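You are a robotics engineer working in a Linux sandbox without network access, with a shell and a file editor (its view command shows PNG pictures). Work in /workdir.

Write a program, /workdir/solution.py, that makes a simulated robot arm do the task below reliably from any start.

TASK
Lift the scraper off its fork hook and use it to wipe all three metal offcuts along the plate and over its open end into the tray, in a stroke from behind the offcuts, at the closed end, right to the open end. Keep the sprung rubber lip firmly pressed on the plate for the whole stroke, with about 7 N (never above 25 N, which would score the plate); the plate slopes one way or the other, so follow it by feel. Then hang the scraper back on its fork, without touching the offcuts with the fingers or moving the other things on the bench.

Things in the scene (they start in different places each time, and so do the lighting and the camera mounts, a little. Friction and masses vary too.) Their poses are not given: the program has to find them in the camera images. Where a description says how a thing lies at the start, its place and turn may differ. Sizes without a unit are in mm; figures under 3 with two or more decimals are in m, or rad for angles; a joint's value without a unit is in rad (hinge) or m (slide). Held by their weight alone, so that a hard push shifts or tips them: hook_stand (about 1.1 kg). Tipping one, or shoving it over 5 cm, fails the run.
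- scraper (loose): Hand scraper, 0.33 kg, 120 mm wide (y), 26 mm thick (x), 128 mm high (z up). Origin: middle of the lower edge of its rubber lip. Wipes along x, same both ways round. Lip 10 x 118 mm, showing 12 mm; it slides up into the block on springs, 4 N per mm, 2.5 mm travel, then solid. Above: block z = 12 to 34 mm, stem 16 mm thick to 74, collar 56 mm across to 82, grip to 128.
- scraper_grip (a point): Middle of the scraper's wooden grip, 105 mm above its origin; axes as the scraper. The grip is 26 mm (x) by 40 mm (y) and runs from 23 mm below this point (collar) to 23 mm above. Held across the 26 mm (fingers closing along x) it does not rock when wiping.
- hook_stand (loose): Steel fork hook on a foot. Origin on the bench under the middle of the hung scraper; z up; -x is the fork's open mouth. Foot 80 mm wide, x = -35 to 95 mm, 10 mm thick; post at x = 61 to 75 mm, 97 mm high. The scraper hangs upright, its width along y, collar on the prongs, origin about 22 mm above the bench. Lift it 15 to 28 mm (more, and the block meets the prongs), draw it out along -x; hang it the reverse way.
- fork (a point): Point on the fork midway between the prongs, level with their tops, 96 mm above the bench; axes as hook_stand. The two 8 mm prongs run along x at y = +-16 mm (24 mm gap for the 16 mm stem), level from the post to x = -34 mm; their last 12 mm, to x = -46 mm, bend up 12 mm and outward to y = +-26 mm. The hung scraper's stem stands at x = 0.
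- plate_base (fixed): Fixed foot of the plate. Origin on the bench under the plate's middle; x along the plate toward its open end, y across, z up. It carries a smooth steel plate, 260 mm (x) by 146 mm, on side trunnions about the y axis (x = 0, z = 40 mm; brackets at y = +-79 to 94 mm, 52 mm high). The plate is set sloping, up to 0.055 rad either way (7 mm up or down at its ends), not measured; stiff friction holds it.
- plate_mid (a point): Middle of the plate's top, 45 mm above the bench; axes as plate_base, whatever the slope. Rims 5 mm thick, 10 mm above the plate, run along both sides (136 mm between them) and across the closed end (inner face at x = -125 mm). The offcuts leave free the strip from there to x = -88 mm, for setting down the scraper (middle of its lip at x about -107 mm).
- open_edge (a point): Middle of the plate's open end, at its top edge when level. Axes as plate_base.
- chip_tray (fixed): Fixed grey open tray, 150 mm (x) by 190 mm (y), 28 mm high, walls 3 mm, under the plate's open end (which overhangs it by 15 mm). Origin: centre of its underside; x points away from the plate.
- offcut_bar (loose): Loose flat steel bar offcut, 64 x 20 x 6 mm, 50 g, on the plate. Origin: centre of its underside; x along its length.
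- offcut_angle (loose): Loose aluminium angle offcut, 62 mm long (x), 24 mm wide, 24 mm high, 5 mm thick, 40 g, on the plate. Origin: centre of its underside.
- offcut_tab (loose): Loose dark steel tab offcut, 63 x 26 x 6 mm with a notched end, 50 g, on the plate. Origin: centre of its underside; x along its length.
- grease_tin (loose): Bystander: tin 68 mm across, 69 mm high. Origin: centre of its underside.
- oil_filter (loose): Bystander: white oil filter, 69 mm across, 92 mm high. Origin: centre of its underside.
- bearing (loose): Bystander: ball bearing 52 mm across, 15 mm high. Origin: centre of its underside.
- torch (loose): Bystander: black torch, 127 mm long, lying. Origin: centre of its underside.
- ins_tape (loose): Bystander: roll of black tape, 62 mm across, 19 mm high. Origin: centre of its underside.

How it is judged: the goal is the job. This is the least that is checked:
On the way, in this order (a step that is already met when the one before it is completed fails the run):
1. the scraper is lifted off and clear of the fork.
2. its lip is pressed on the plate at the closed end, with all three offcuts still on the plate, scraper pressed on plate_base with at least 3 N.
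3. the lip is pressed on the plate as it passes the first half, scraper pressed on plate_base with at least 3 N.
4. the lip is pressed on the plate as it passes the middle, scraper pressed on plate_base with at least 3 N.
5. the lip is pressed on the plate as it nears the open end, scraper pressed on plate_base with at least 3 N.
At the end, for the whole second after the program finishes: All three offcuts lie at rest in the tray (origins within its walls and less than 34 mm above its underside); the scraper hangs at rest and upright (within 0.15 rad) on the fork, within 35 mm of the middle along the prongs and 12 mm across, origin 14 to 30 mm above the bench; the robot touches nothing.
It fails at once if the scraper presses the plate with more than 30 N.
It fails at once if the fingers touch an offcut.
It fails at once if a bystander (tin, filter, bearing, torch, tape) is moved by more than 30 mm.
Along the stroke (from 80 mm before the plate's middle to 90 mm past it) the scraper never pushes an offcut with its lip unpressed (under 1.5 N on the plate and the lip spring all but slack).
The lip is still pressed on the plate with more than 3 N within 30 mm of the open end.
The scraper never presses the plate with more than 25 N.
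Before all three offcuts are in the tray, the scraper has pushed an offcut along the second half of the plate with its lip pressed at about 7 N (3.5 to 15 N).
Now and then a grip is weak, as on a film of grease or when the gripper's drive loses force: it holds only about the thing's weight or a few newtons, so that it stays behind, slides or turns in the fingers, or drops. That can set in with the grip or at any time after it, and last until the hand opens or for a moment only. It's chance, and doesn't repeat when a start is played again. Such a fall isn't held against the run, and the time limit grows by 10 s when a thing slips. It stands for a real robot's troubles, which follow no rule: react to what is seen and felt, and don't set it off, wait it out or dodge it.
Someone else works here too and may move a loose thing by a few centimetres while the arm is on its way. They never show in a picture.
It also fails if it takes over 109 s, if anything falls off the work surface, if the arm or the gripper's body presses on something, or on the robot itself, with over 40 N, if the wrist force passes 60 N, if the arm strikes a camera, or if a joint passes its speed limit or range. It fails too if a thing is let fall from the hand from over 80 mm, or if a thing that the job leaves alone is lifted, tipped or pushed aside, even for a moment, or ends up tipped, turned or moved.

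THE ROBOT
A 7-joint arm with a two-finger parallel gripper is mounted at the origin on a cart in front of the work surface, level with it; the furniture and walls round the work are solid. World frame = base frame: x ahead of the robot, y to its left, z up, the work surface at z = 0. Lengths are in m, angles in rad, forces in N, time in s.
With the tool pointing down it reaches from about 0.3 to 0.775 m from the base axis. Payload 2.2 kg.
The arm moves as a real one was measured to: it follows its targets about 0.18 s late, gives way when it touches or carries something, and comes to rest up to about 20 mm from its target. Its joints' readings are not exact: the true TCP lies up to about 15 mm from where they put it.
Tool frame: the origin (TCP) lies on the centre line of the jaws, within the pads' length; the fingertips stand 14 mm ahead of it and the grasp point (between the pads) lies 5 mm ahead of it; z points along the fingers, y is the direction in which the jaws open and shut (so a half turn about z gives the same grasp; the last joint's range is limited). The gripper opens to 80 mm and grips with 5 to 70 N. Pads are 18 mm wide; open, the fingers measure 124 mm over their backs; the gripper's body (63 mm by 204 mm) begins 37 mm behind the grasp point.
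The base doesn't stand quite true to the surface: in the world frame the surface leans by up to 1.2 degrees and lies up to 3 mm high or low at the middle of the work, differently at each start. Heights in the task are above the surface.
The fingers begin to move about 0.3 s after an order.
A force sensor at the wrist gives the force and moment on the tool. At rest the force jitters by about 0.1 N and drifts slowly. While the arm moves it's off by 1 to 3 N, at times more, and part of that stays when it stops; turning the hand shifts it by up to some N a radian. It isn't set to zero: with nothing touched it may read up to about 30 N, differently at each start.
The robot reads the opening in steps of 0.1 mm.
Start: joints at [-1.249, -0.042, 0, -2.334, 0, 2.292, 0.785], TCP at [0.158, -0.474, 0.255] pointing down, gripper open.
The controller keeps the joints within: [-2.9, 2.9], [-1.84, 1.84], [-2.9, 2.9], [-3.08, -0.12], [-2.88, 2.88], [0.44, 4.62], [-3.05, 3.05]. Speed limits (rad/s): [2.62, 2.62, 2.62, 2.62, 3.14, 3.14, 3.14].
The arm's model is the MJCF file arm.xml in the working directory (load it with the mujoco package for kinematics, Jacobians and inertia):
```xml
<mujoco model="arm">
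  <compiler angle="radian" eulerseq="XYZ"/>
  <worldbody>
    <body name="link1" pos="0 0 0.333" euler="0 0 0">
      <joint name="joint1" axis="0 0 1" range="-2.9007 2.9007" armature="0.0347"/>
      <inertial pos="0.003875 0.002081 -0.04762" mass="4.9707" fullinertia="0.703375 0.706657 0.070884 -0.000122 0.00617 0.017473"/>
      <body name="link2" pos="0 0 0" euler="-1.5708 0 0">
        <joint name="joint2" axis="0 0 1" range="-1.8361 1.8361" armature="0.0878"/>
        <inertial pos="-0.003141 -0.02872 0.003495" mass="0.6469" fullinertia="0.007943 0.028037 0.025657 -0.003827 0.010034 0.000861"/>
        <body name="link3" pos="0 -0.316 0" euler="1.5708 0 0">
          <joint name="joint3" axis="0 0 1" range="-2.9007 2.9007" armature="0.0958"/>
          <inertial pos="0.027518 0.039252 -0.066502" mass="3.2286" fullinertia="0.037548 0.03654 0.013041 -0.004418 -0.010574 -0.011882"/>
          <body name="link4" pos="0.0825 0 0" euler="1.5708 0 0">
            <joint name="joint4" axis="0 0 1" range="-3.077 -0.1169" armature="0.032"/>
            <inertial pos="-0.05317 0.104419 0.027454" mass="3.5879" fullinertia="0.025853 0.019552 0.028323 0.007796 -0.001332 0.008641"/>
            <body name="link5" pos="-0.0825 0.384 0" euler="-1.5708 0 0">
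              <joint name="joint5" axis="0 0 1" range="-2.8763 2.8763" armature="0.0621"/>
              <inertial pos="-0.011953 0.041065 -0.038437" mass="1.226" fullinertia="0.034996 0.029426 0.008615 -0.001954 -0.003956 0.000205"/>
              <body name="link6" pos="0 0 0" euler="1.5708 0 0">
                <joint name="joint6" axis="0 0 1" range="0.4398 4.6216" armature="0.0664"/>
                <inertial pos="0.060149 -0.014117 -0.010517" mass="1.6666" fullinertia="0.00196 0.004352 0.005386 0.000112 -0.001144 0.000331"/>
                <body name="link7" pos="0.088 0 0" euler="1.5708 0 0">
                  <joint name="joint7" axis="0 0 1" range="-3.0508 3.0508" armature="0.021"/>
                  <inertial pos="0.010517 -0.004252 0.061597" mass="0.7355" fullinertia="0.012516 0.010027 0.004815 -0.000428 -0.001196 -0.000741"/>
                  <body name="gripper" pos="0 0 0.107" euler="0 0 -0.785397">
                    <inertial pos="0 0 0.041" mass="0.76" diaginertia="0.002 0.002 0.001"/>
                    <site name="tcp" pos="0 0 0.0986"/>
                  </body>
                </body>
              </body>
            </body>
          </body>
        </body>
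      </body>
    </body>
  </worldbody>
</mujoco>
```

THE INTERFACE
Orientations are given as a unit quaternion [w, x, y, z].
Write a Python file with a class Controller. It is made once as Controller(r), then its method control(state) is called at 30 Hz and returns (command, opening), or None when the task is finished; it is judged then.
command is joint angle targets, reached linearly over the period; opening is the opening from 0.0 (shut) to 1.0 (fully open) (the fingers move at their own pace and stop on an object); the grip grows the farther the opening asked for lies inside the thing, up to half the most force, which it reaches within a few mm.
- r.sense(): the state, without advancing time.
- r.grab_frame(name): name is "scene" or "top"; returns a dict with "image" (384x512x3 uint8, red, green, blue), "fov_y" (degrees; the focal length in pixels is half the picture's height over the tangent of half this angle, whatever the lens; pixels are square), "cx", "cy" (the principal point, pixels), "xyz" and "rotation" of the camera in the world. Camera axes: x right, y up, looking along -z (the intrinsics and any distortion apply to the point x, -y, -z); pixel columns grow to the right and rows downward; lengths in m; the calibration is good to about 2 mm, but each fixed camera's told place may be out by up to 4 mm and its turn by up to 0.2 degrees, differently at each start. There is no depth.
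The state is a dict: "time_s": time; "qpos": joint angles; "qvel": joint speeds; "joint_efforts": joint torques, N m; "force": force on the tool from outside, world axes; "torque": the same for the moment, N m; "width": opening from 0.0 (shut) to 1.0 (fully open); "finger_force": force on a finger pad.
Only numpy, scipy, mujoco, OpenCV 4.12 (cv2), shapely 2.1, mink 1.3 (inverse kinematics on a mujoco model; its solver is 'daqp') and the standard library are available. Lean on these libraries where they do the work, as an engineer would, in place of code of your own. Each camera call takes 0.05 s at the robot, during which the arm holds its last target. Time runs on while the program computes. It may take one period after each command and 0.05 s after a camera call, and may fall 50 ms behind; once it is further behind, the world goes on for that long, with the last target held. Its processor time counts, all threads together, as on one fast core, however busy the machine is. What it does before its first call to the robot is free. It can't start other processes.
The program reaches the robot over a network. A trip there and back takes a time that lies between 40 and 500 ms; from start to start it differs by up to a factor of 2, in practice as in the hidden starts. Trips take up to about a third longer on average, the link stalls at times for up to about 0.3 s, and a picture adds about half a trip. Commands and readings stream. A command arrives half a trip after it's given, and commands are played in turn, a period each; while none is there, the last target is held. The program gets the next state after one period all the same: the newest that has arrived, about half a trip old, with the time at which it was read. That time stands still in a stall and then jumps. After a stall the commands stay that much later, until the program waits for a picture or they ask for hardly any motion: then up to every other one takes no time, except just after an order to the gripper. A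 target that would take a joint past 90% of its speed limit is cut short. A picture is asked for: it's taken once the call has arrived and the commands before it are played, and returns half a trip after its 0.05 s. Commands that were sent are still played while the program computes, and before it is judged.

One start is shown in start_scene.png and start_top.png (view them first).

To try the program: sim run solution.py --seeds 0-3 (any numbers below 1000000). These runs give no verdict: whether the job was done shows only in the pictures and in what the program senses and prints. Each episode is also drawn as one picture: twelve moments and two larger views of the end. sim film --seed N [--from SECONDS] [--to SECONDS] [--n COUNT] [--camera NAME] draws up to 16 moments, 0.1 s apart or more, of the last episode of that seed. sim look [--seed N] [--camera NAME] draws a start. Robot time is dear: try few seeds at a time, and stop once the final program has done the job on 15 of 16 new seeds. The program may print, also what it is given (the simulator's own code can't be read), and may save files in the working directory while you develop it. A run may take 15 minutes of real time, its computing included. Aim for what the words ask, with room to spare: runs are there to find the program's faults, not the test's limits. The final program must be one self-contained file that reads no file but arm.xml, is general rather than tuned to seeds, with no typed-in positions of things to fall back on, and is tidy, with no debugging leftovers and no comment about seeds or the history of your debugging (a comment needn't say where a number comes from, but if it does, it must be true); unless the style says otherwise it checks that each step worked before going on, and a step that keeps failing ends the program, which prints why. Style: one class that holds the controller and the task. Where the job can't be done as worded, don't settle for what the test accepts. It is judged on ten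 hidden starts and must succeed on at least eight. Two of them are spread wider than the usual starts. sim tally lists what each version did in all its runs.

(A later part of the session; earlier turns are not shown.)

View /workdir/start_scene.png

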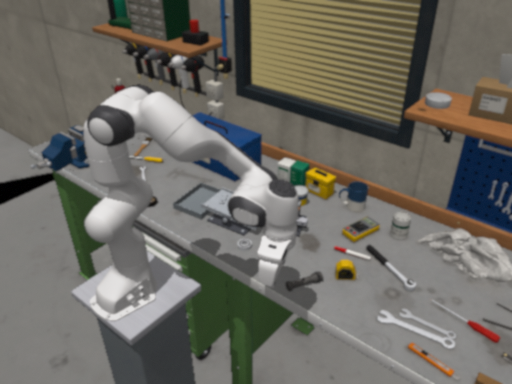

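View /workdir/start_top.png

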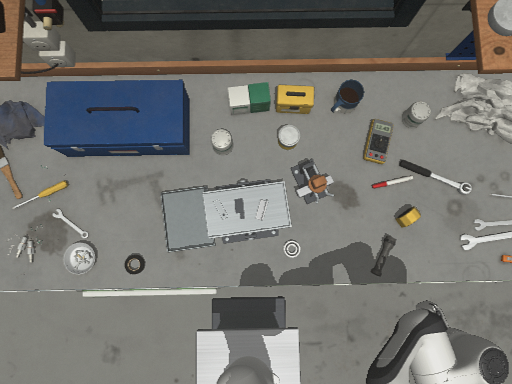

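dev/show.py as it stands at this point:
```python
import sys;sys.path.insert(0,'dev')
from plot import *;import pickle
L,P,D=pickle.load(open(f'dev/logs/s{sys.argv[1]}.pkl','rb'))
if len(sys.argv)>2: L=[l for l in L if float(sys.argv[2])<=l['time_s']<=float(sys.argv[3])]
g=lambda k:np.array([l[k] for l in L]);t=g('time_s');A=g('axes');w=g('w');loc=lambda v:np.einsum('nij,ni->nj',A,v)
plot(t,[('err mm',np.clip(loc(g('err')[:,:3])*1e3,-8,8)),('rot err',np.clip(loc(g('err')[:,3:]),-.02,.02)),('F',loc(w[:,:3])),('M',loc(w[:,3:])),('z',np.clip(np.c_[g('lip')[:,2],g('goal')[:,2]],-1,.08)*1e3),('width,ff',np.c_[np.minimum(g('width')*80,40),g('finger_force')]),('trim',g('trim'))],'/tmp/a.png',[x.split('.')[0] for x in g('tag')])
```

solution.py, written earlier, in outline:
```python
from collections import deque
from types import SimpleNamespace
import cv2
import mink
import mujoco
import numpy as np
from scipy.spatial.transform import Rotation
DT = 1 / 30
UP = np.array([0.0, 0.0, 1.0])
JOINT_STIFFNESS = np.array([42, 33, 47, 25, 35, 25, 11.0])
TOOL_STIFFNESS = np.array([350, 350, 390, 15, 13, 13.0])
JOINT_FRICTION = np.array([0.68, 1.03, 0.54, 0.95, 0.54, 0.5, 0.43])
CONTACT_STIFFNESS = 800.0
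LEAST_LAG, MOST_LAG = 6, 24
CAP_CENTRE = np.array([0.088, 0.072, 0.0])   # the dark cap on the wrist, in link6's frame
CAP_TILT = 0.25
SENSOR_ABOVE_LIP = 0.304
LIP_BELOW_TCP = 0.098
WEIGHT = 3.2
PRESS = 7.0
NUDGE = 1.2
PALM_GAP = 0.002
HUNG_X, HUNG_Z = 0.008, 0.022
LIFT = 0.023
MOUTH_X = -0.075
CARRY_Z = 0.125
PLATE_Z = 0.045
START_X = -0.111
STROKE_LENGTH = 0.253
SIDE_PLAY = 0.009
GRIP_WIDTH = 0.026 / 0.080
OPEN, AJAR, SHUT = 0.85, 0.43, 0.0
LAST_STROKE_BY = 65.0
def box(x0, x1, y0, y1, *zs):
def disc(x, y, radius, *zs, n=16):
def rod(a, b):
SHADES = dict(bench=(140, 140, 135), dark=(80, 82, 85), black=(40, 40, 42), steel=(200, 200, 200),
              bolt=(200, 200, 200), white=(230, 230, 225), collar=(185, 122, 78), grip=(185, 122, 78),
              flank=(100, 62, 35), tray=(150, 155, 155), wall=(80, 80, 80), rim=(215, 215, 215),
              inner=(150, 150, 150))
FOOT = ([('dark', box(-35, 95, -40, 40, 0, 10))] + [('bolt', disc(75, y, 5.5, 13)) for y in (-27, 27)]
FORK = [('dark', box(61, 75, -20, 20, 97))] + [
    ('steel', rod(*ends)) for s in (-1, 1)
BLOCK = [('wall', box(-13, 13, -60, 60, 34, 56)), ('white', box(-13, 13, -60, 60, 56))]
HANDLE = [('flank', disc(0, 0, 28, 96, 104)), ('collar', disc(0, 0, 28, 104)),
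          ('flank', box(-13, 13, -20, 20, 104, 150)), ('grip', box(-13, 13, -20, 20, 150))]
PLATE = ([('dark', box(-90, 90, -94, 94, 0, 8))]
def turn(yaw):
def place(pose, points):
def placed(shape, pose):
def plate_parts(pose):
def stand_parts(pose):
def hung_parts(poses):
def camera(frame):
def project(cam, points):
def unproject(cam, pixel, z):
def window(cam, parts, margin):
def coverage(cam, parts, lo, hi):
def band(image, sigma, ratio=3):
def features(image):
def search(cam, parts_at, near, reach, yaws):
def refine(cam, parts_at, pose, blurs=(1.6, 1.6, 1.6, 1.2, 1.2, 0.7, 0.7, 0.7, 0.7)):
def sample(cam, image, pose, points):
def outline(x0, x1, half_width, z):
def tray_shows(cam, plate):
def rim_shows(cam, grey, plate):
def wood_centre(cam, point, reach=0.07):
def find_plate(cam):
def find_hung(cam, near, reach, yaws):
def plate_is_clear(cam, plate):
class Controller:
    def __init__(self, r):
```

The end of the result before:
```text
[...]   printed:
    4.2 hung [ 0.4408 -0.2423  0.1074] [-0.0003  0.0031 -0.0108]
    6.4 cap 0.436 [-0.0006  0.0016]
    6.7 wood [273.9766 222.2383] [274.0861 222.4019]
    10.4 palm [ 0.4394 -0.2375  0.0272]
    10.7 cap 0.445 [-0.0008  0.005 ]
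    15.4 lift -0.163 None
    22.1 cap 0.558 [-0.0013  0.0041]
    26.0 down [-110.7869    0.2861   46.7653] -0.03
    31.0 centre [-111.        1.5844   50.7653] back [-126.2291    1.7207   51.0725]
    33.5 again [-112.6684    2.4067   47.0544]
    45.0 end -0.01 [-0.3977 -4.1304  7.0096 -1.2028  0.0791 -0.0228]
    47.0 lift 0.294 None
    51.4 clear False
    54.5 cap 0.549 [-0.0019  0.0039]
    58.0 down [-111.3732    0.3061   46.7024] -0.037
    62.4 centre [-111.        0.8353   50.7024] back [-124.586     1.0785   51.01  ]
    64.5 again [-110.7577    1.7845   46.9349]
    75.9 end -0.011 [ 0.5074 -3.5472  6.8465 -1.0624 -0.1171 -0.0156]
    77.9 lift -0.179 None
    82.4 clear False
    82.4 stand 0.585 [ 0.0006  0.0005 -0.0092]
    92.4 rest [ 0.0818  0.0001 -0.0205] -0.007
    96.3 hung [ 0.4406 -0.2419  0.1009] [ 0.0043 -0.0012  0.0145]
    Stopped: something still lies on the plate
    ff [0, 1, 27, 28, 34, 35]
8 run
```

```bash
cd /workdir; python - <<'E'
import pickle,cv2,numpy as np
o=[]
for s in (14,20):
    L,P,D=pickle.load(open(f'dev/logs/s{s}.pkl','rb'))
    T=[p for p in P if p[0]=='top']
    o.append(np.hstack([cv2.resize(T[i][1]['image'][120:280,140:360,::-1],None,fx=4,fy=4,interpolation=2) for i in (5,-1)]))
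cv2.imwrite('/tmp/b.png',np.vstack(o))
E
python dev/show.py 17 9 17
```

View /tmp/b.png

View /tmp/a.png

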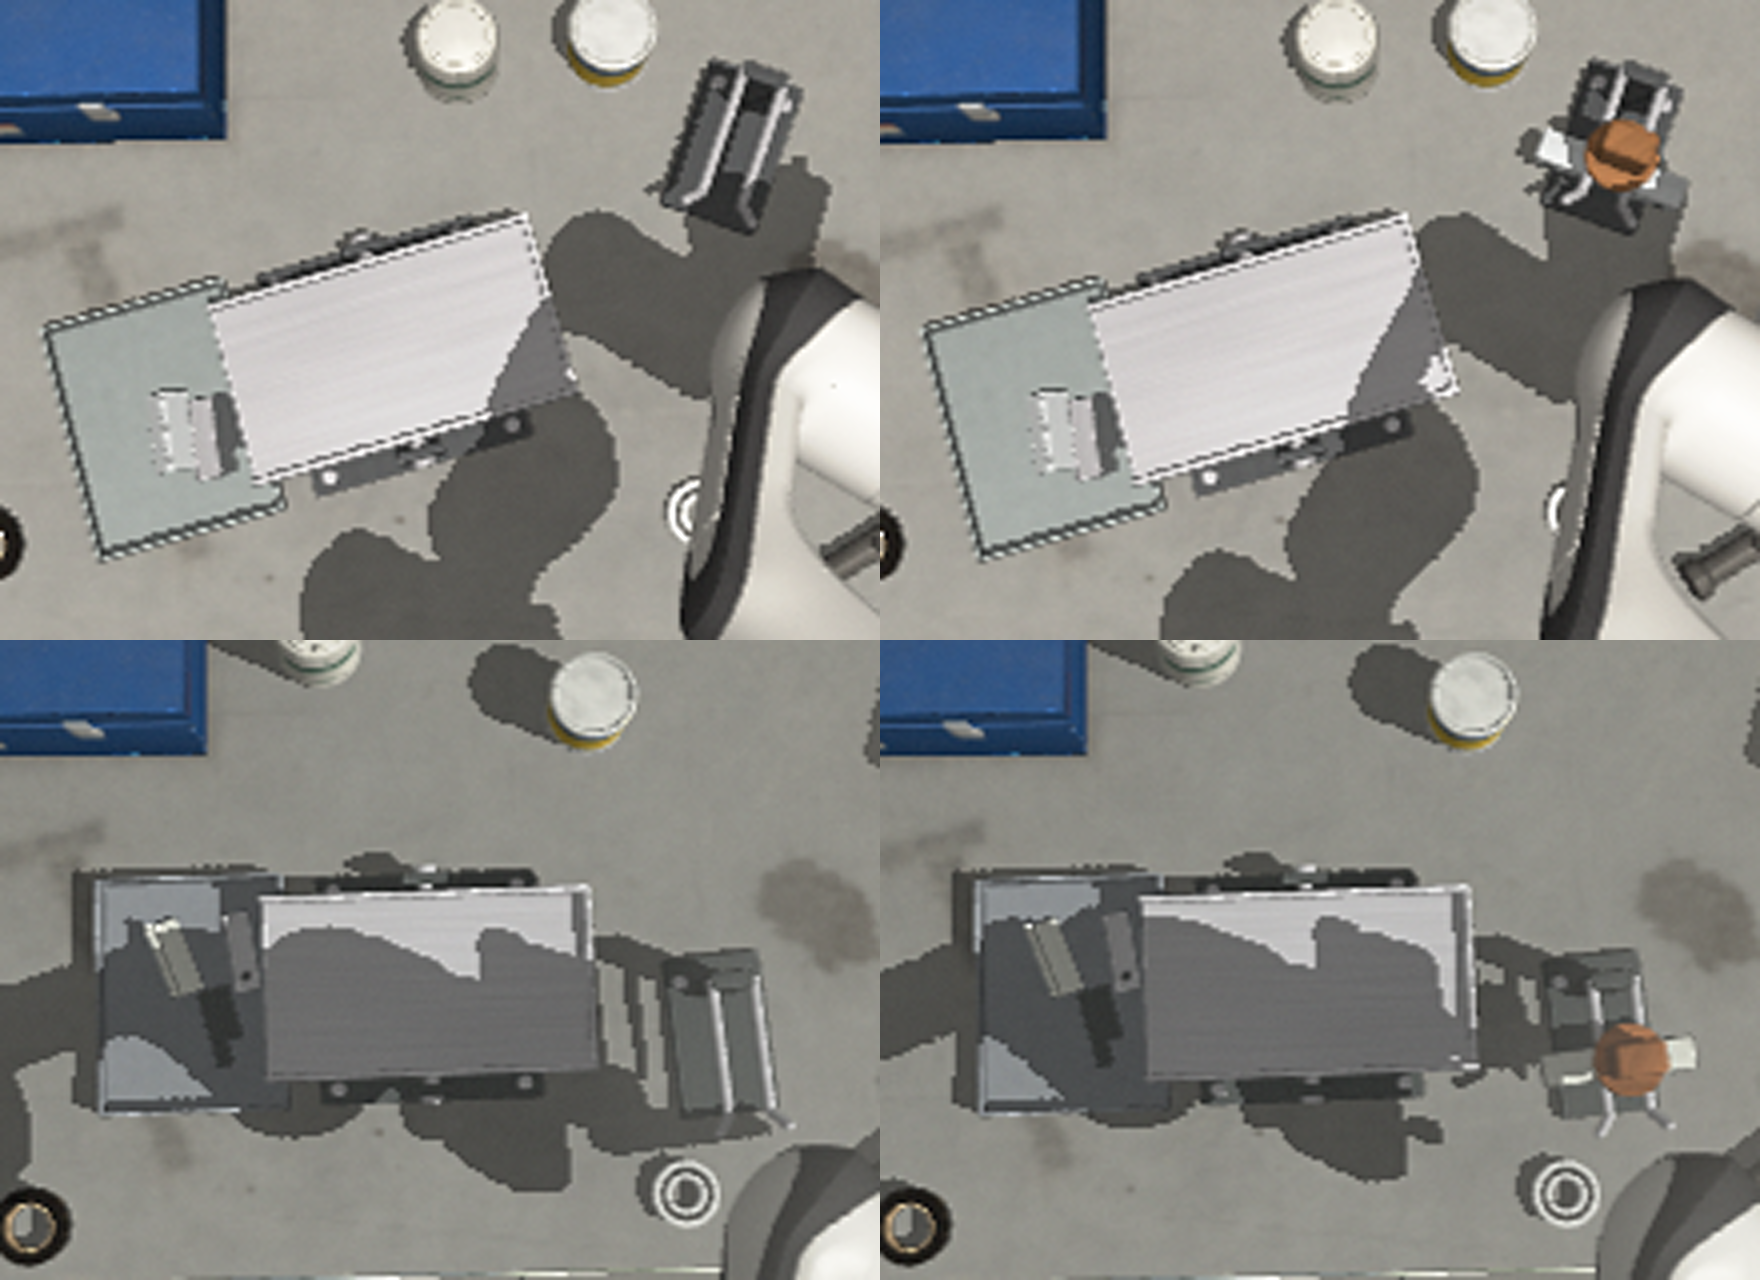

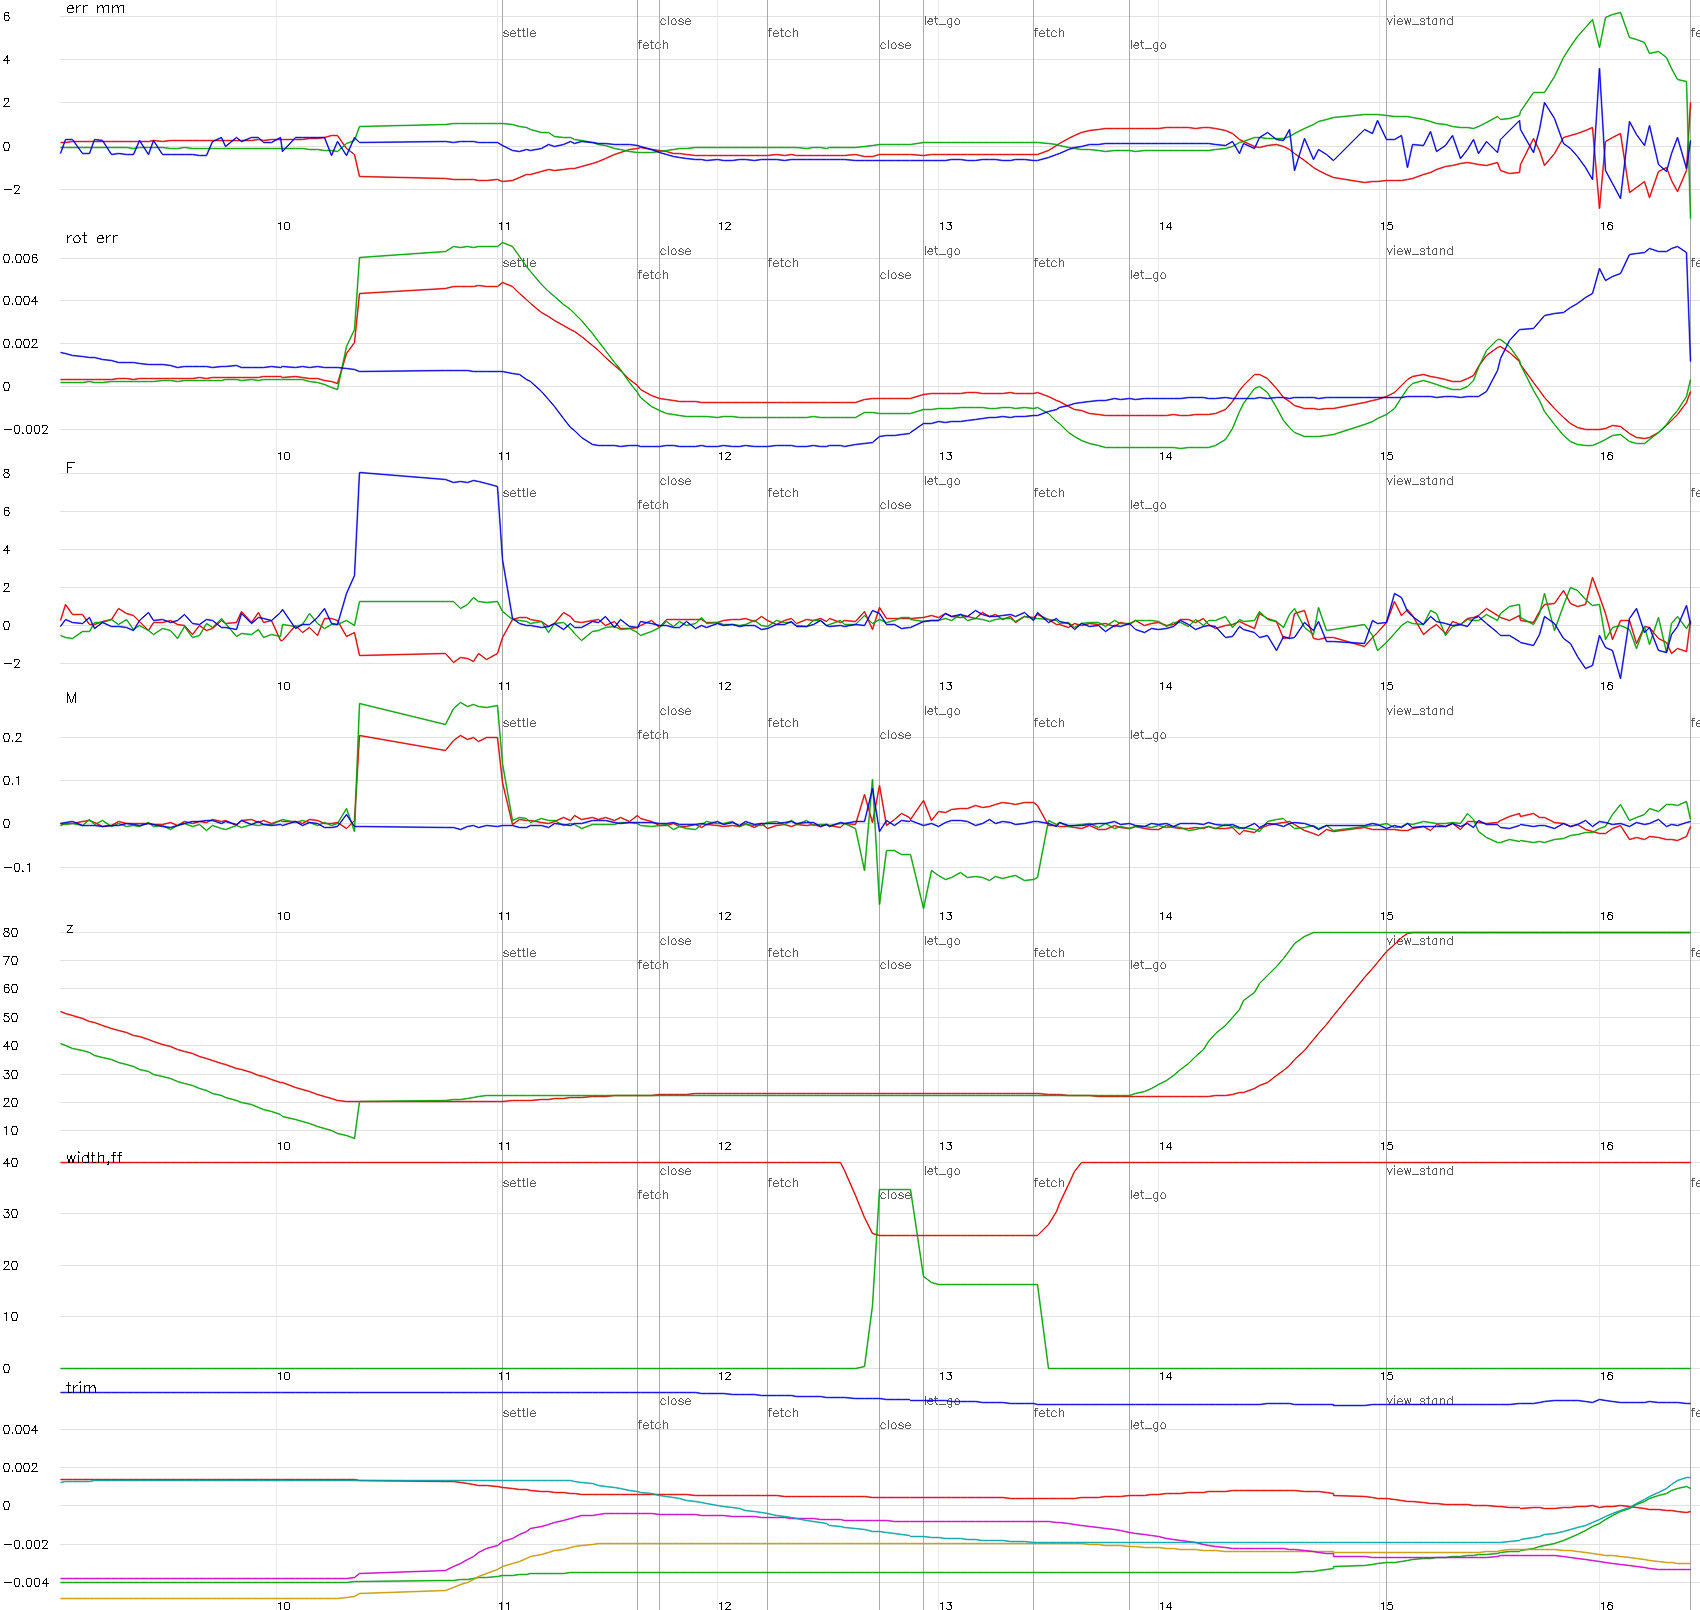

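```bash
cd /workdir; cat > dev/clr.py <<'E'
import sys,pickle,glob;sys.path.insert(0,'.')
from solution import *
def feats(cam,plate,sl=slice(None)):
    x,y=np.meshgrid(np.arange(-0.1,0.123,0.002),np.arange(-0.056,0.057,0.002))
    g=np.log1p(sample(cam,cam.image.mean(2),plate,np.dstack([x,y,np.full_like(x,PLATE_Z)])))
    g=cv2.copyMakeBorder(g,20,20,20,20,cv2.BORDER_REPLICATE)
    el=lambda n:cv2.getStructuringElement(cv2.MORPH_ELLIPSE,(n,n))
    thin=cv2.morphologyEx(g,cv2.MORPH_BLACKHAT,el(7))[22:-22,22:-22];wide=cv2.morphologyEx(g,cv2.MORPH_BLACKHAT,el(19))[22:-22,22:-22]
    return [(int((thin[:,s]>.15).sum()),int((wide[:,s]>.15).sum())) for s in sl]
for p in sorted(glob.glob('dev/logs/s*.pkl'),key=lambda p:int(p[10:-4])):
    L,P,D=pickle.load(open(p,'rb'));T=[q for q in P if q[0]=='top']
    print(p[9:-4],feats(camera(T[0][1]),D['plate'],[slice(0,38),slice(38,72),slice(72,None)]),'|',[feats(camera(q[1]),D['plate'],[slice(None)])[0] for q in T if q[2]['time_s']>45 and 'view' in q[3] or q is T[-1]])
    d=[(round(l['time_s'],2),round(l['finger_force']),l['tag'][:6]) for i,l in enumerate(L) if i>45 and l['op']==0 and all(m['op']==0 for m in L[i-45:i]) and l['finger_force']<33]
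    if d: print('    dips',len(d),d[:3],d[-1])
E
python dev/clr.py
```

```text
s0 [(86, 425), (69, 72), (51, 63)] | [(0, 0), (0, 0)]
s1 [(164, 180), (53, 430), (73, 78)] | [(0, 0)]
s2 [(78, 443), (104, 110), (163, 297)] | [(0, 0), (0, 0)]
s3 [(51, 57), (62, 420), (68, 71)] | [(0, 0)]
s4 [(77, 83), (56, 66), (85, 422)] | [(846, 2051)]
s5 [(46, 48), (62, 68), (79, 423)] | [(0, 0), (0, 0)]
s6 [(76, 423), (44, 46), (62, 71)] | [(0, 0), (0, 0)]
s7 [(58, 67), (74, 428), (73, 78)] | [(0, 0), (0, 0)]
    dips 105 [(13.98, 5, 'lift.m'), (14.02, 0, 'lift.m'), (14.05, 0, 'lift.m')] (63.17, 33, 'wipe.s')
s8 [(86, 419), (65, 69), (126, 129)] | [(0, 0), (0, 0)]
s9 [(94, 433), (86, 92), (64, 72)] | [(0, 0), (0, 0)]
    dips 2 [(50.36, 9, 'hang.m'), (50.4, 0, 'hang.m')] (50.4, 0, 'hang.m')
s10 [(50, 53), (56, 405), (43, 64)] | [(0, 0), (0, 0)]
    dips 3 [(19.94, 7, 'wipe.m'), (19.97, 3, 'wipe.m'), (20.01, 0, 'wipe.m')] (20.01, 0, 'wipe.m')
s11 [(84, 455), (203, 273), (135, 141)] | [(0, 0), (0, 0)]
    dips 100 [(44.19, 1, 'lift.m'), (44.23, 0, 'settle'), (44.27, 0, 'settle')] (47.49, 1, 'lift_o')
s12 [(51, 53), (81, 96), (83, 412)] | [(0, 0), (0, 0)]
s13 [(69, 413), (69, 77), (109, 112)] | [(0, 0), (0, 0)]
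s14 [(72, 81), (76, 429), (88, 96)] | [(4, 5), (2, 4), (7, 11)]
s15 [(52, 59), (70, 416), (118, 153)] | [(0, 0), (0, 0)]
s16 [(67, 70), (128, 135), (80, 424)] | [(0, 0), (0, 0)]
s17 [(78, 86), (64, 415), (83, 91)] | [(0, 0), (0, 0)]
s18 [(72, 80), (77, 442), (100, 101)] | [(0, 0), (0, 0)]
s19 [(67, 407), (39, 41), (61, 71)] | [(0, 0), (0, 0)]
s20 [(26, 489), (221, 302), (122, 139)] | [(7, 71), (11, 108), (6, 95)]
    dips 8 [(13.19, 28, 'lift.m'), (13.22, 27, 'lift.m'), (13.26, 27, 'lift.m')] (13.42, 27, 'lift.m')
```

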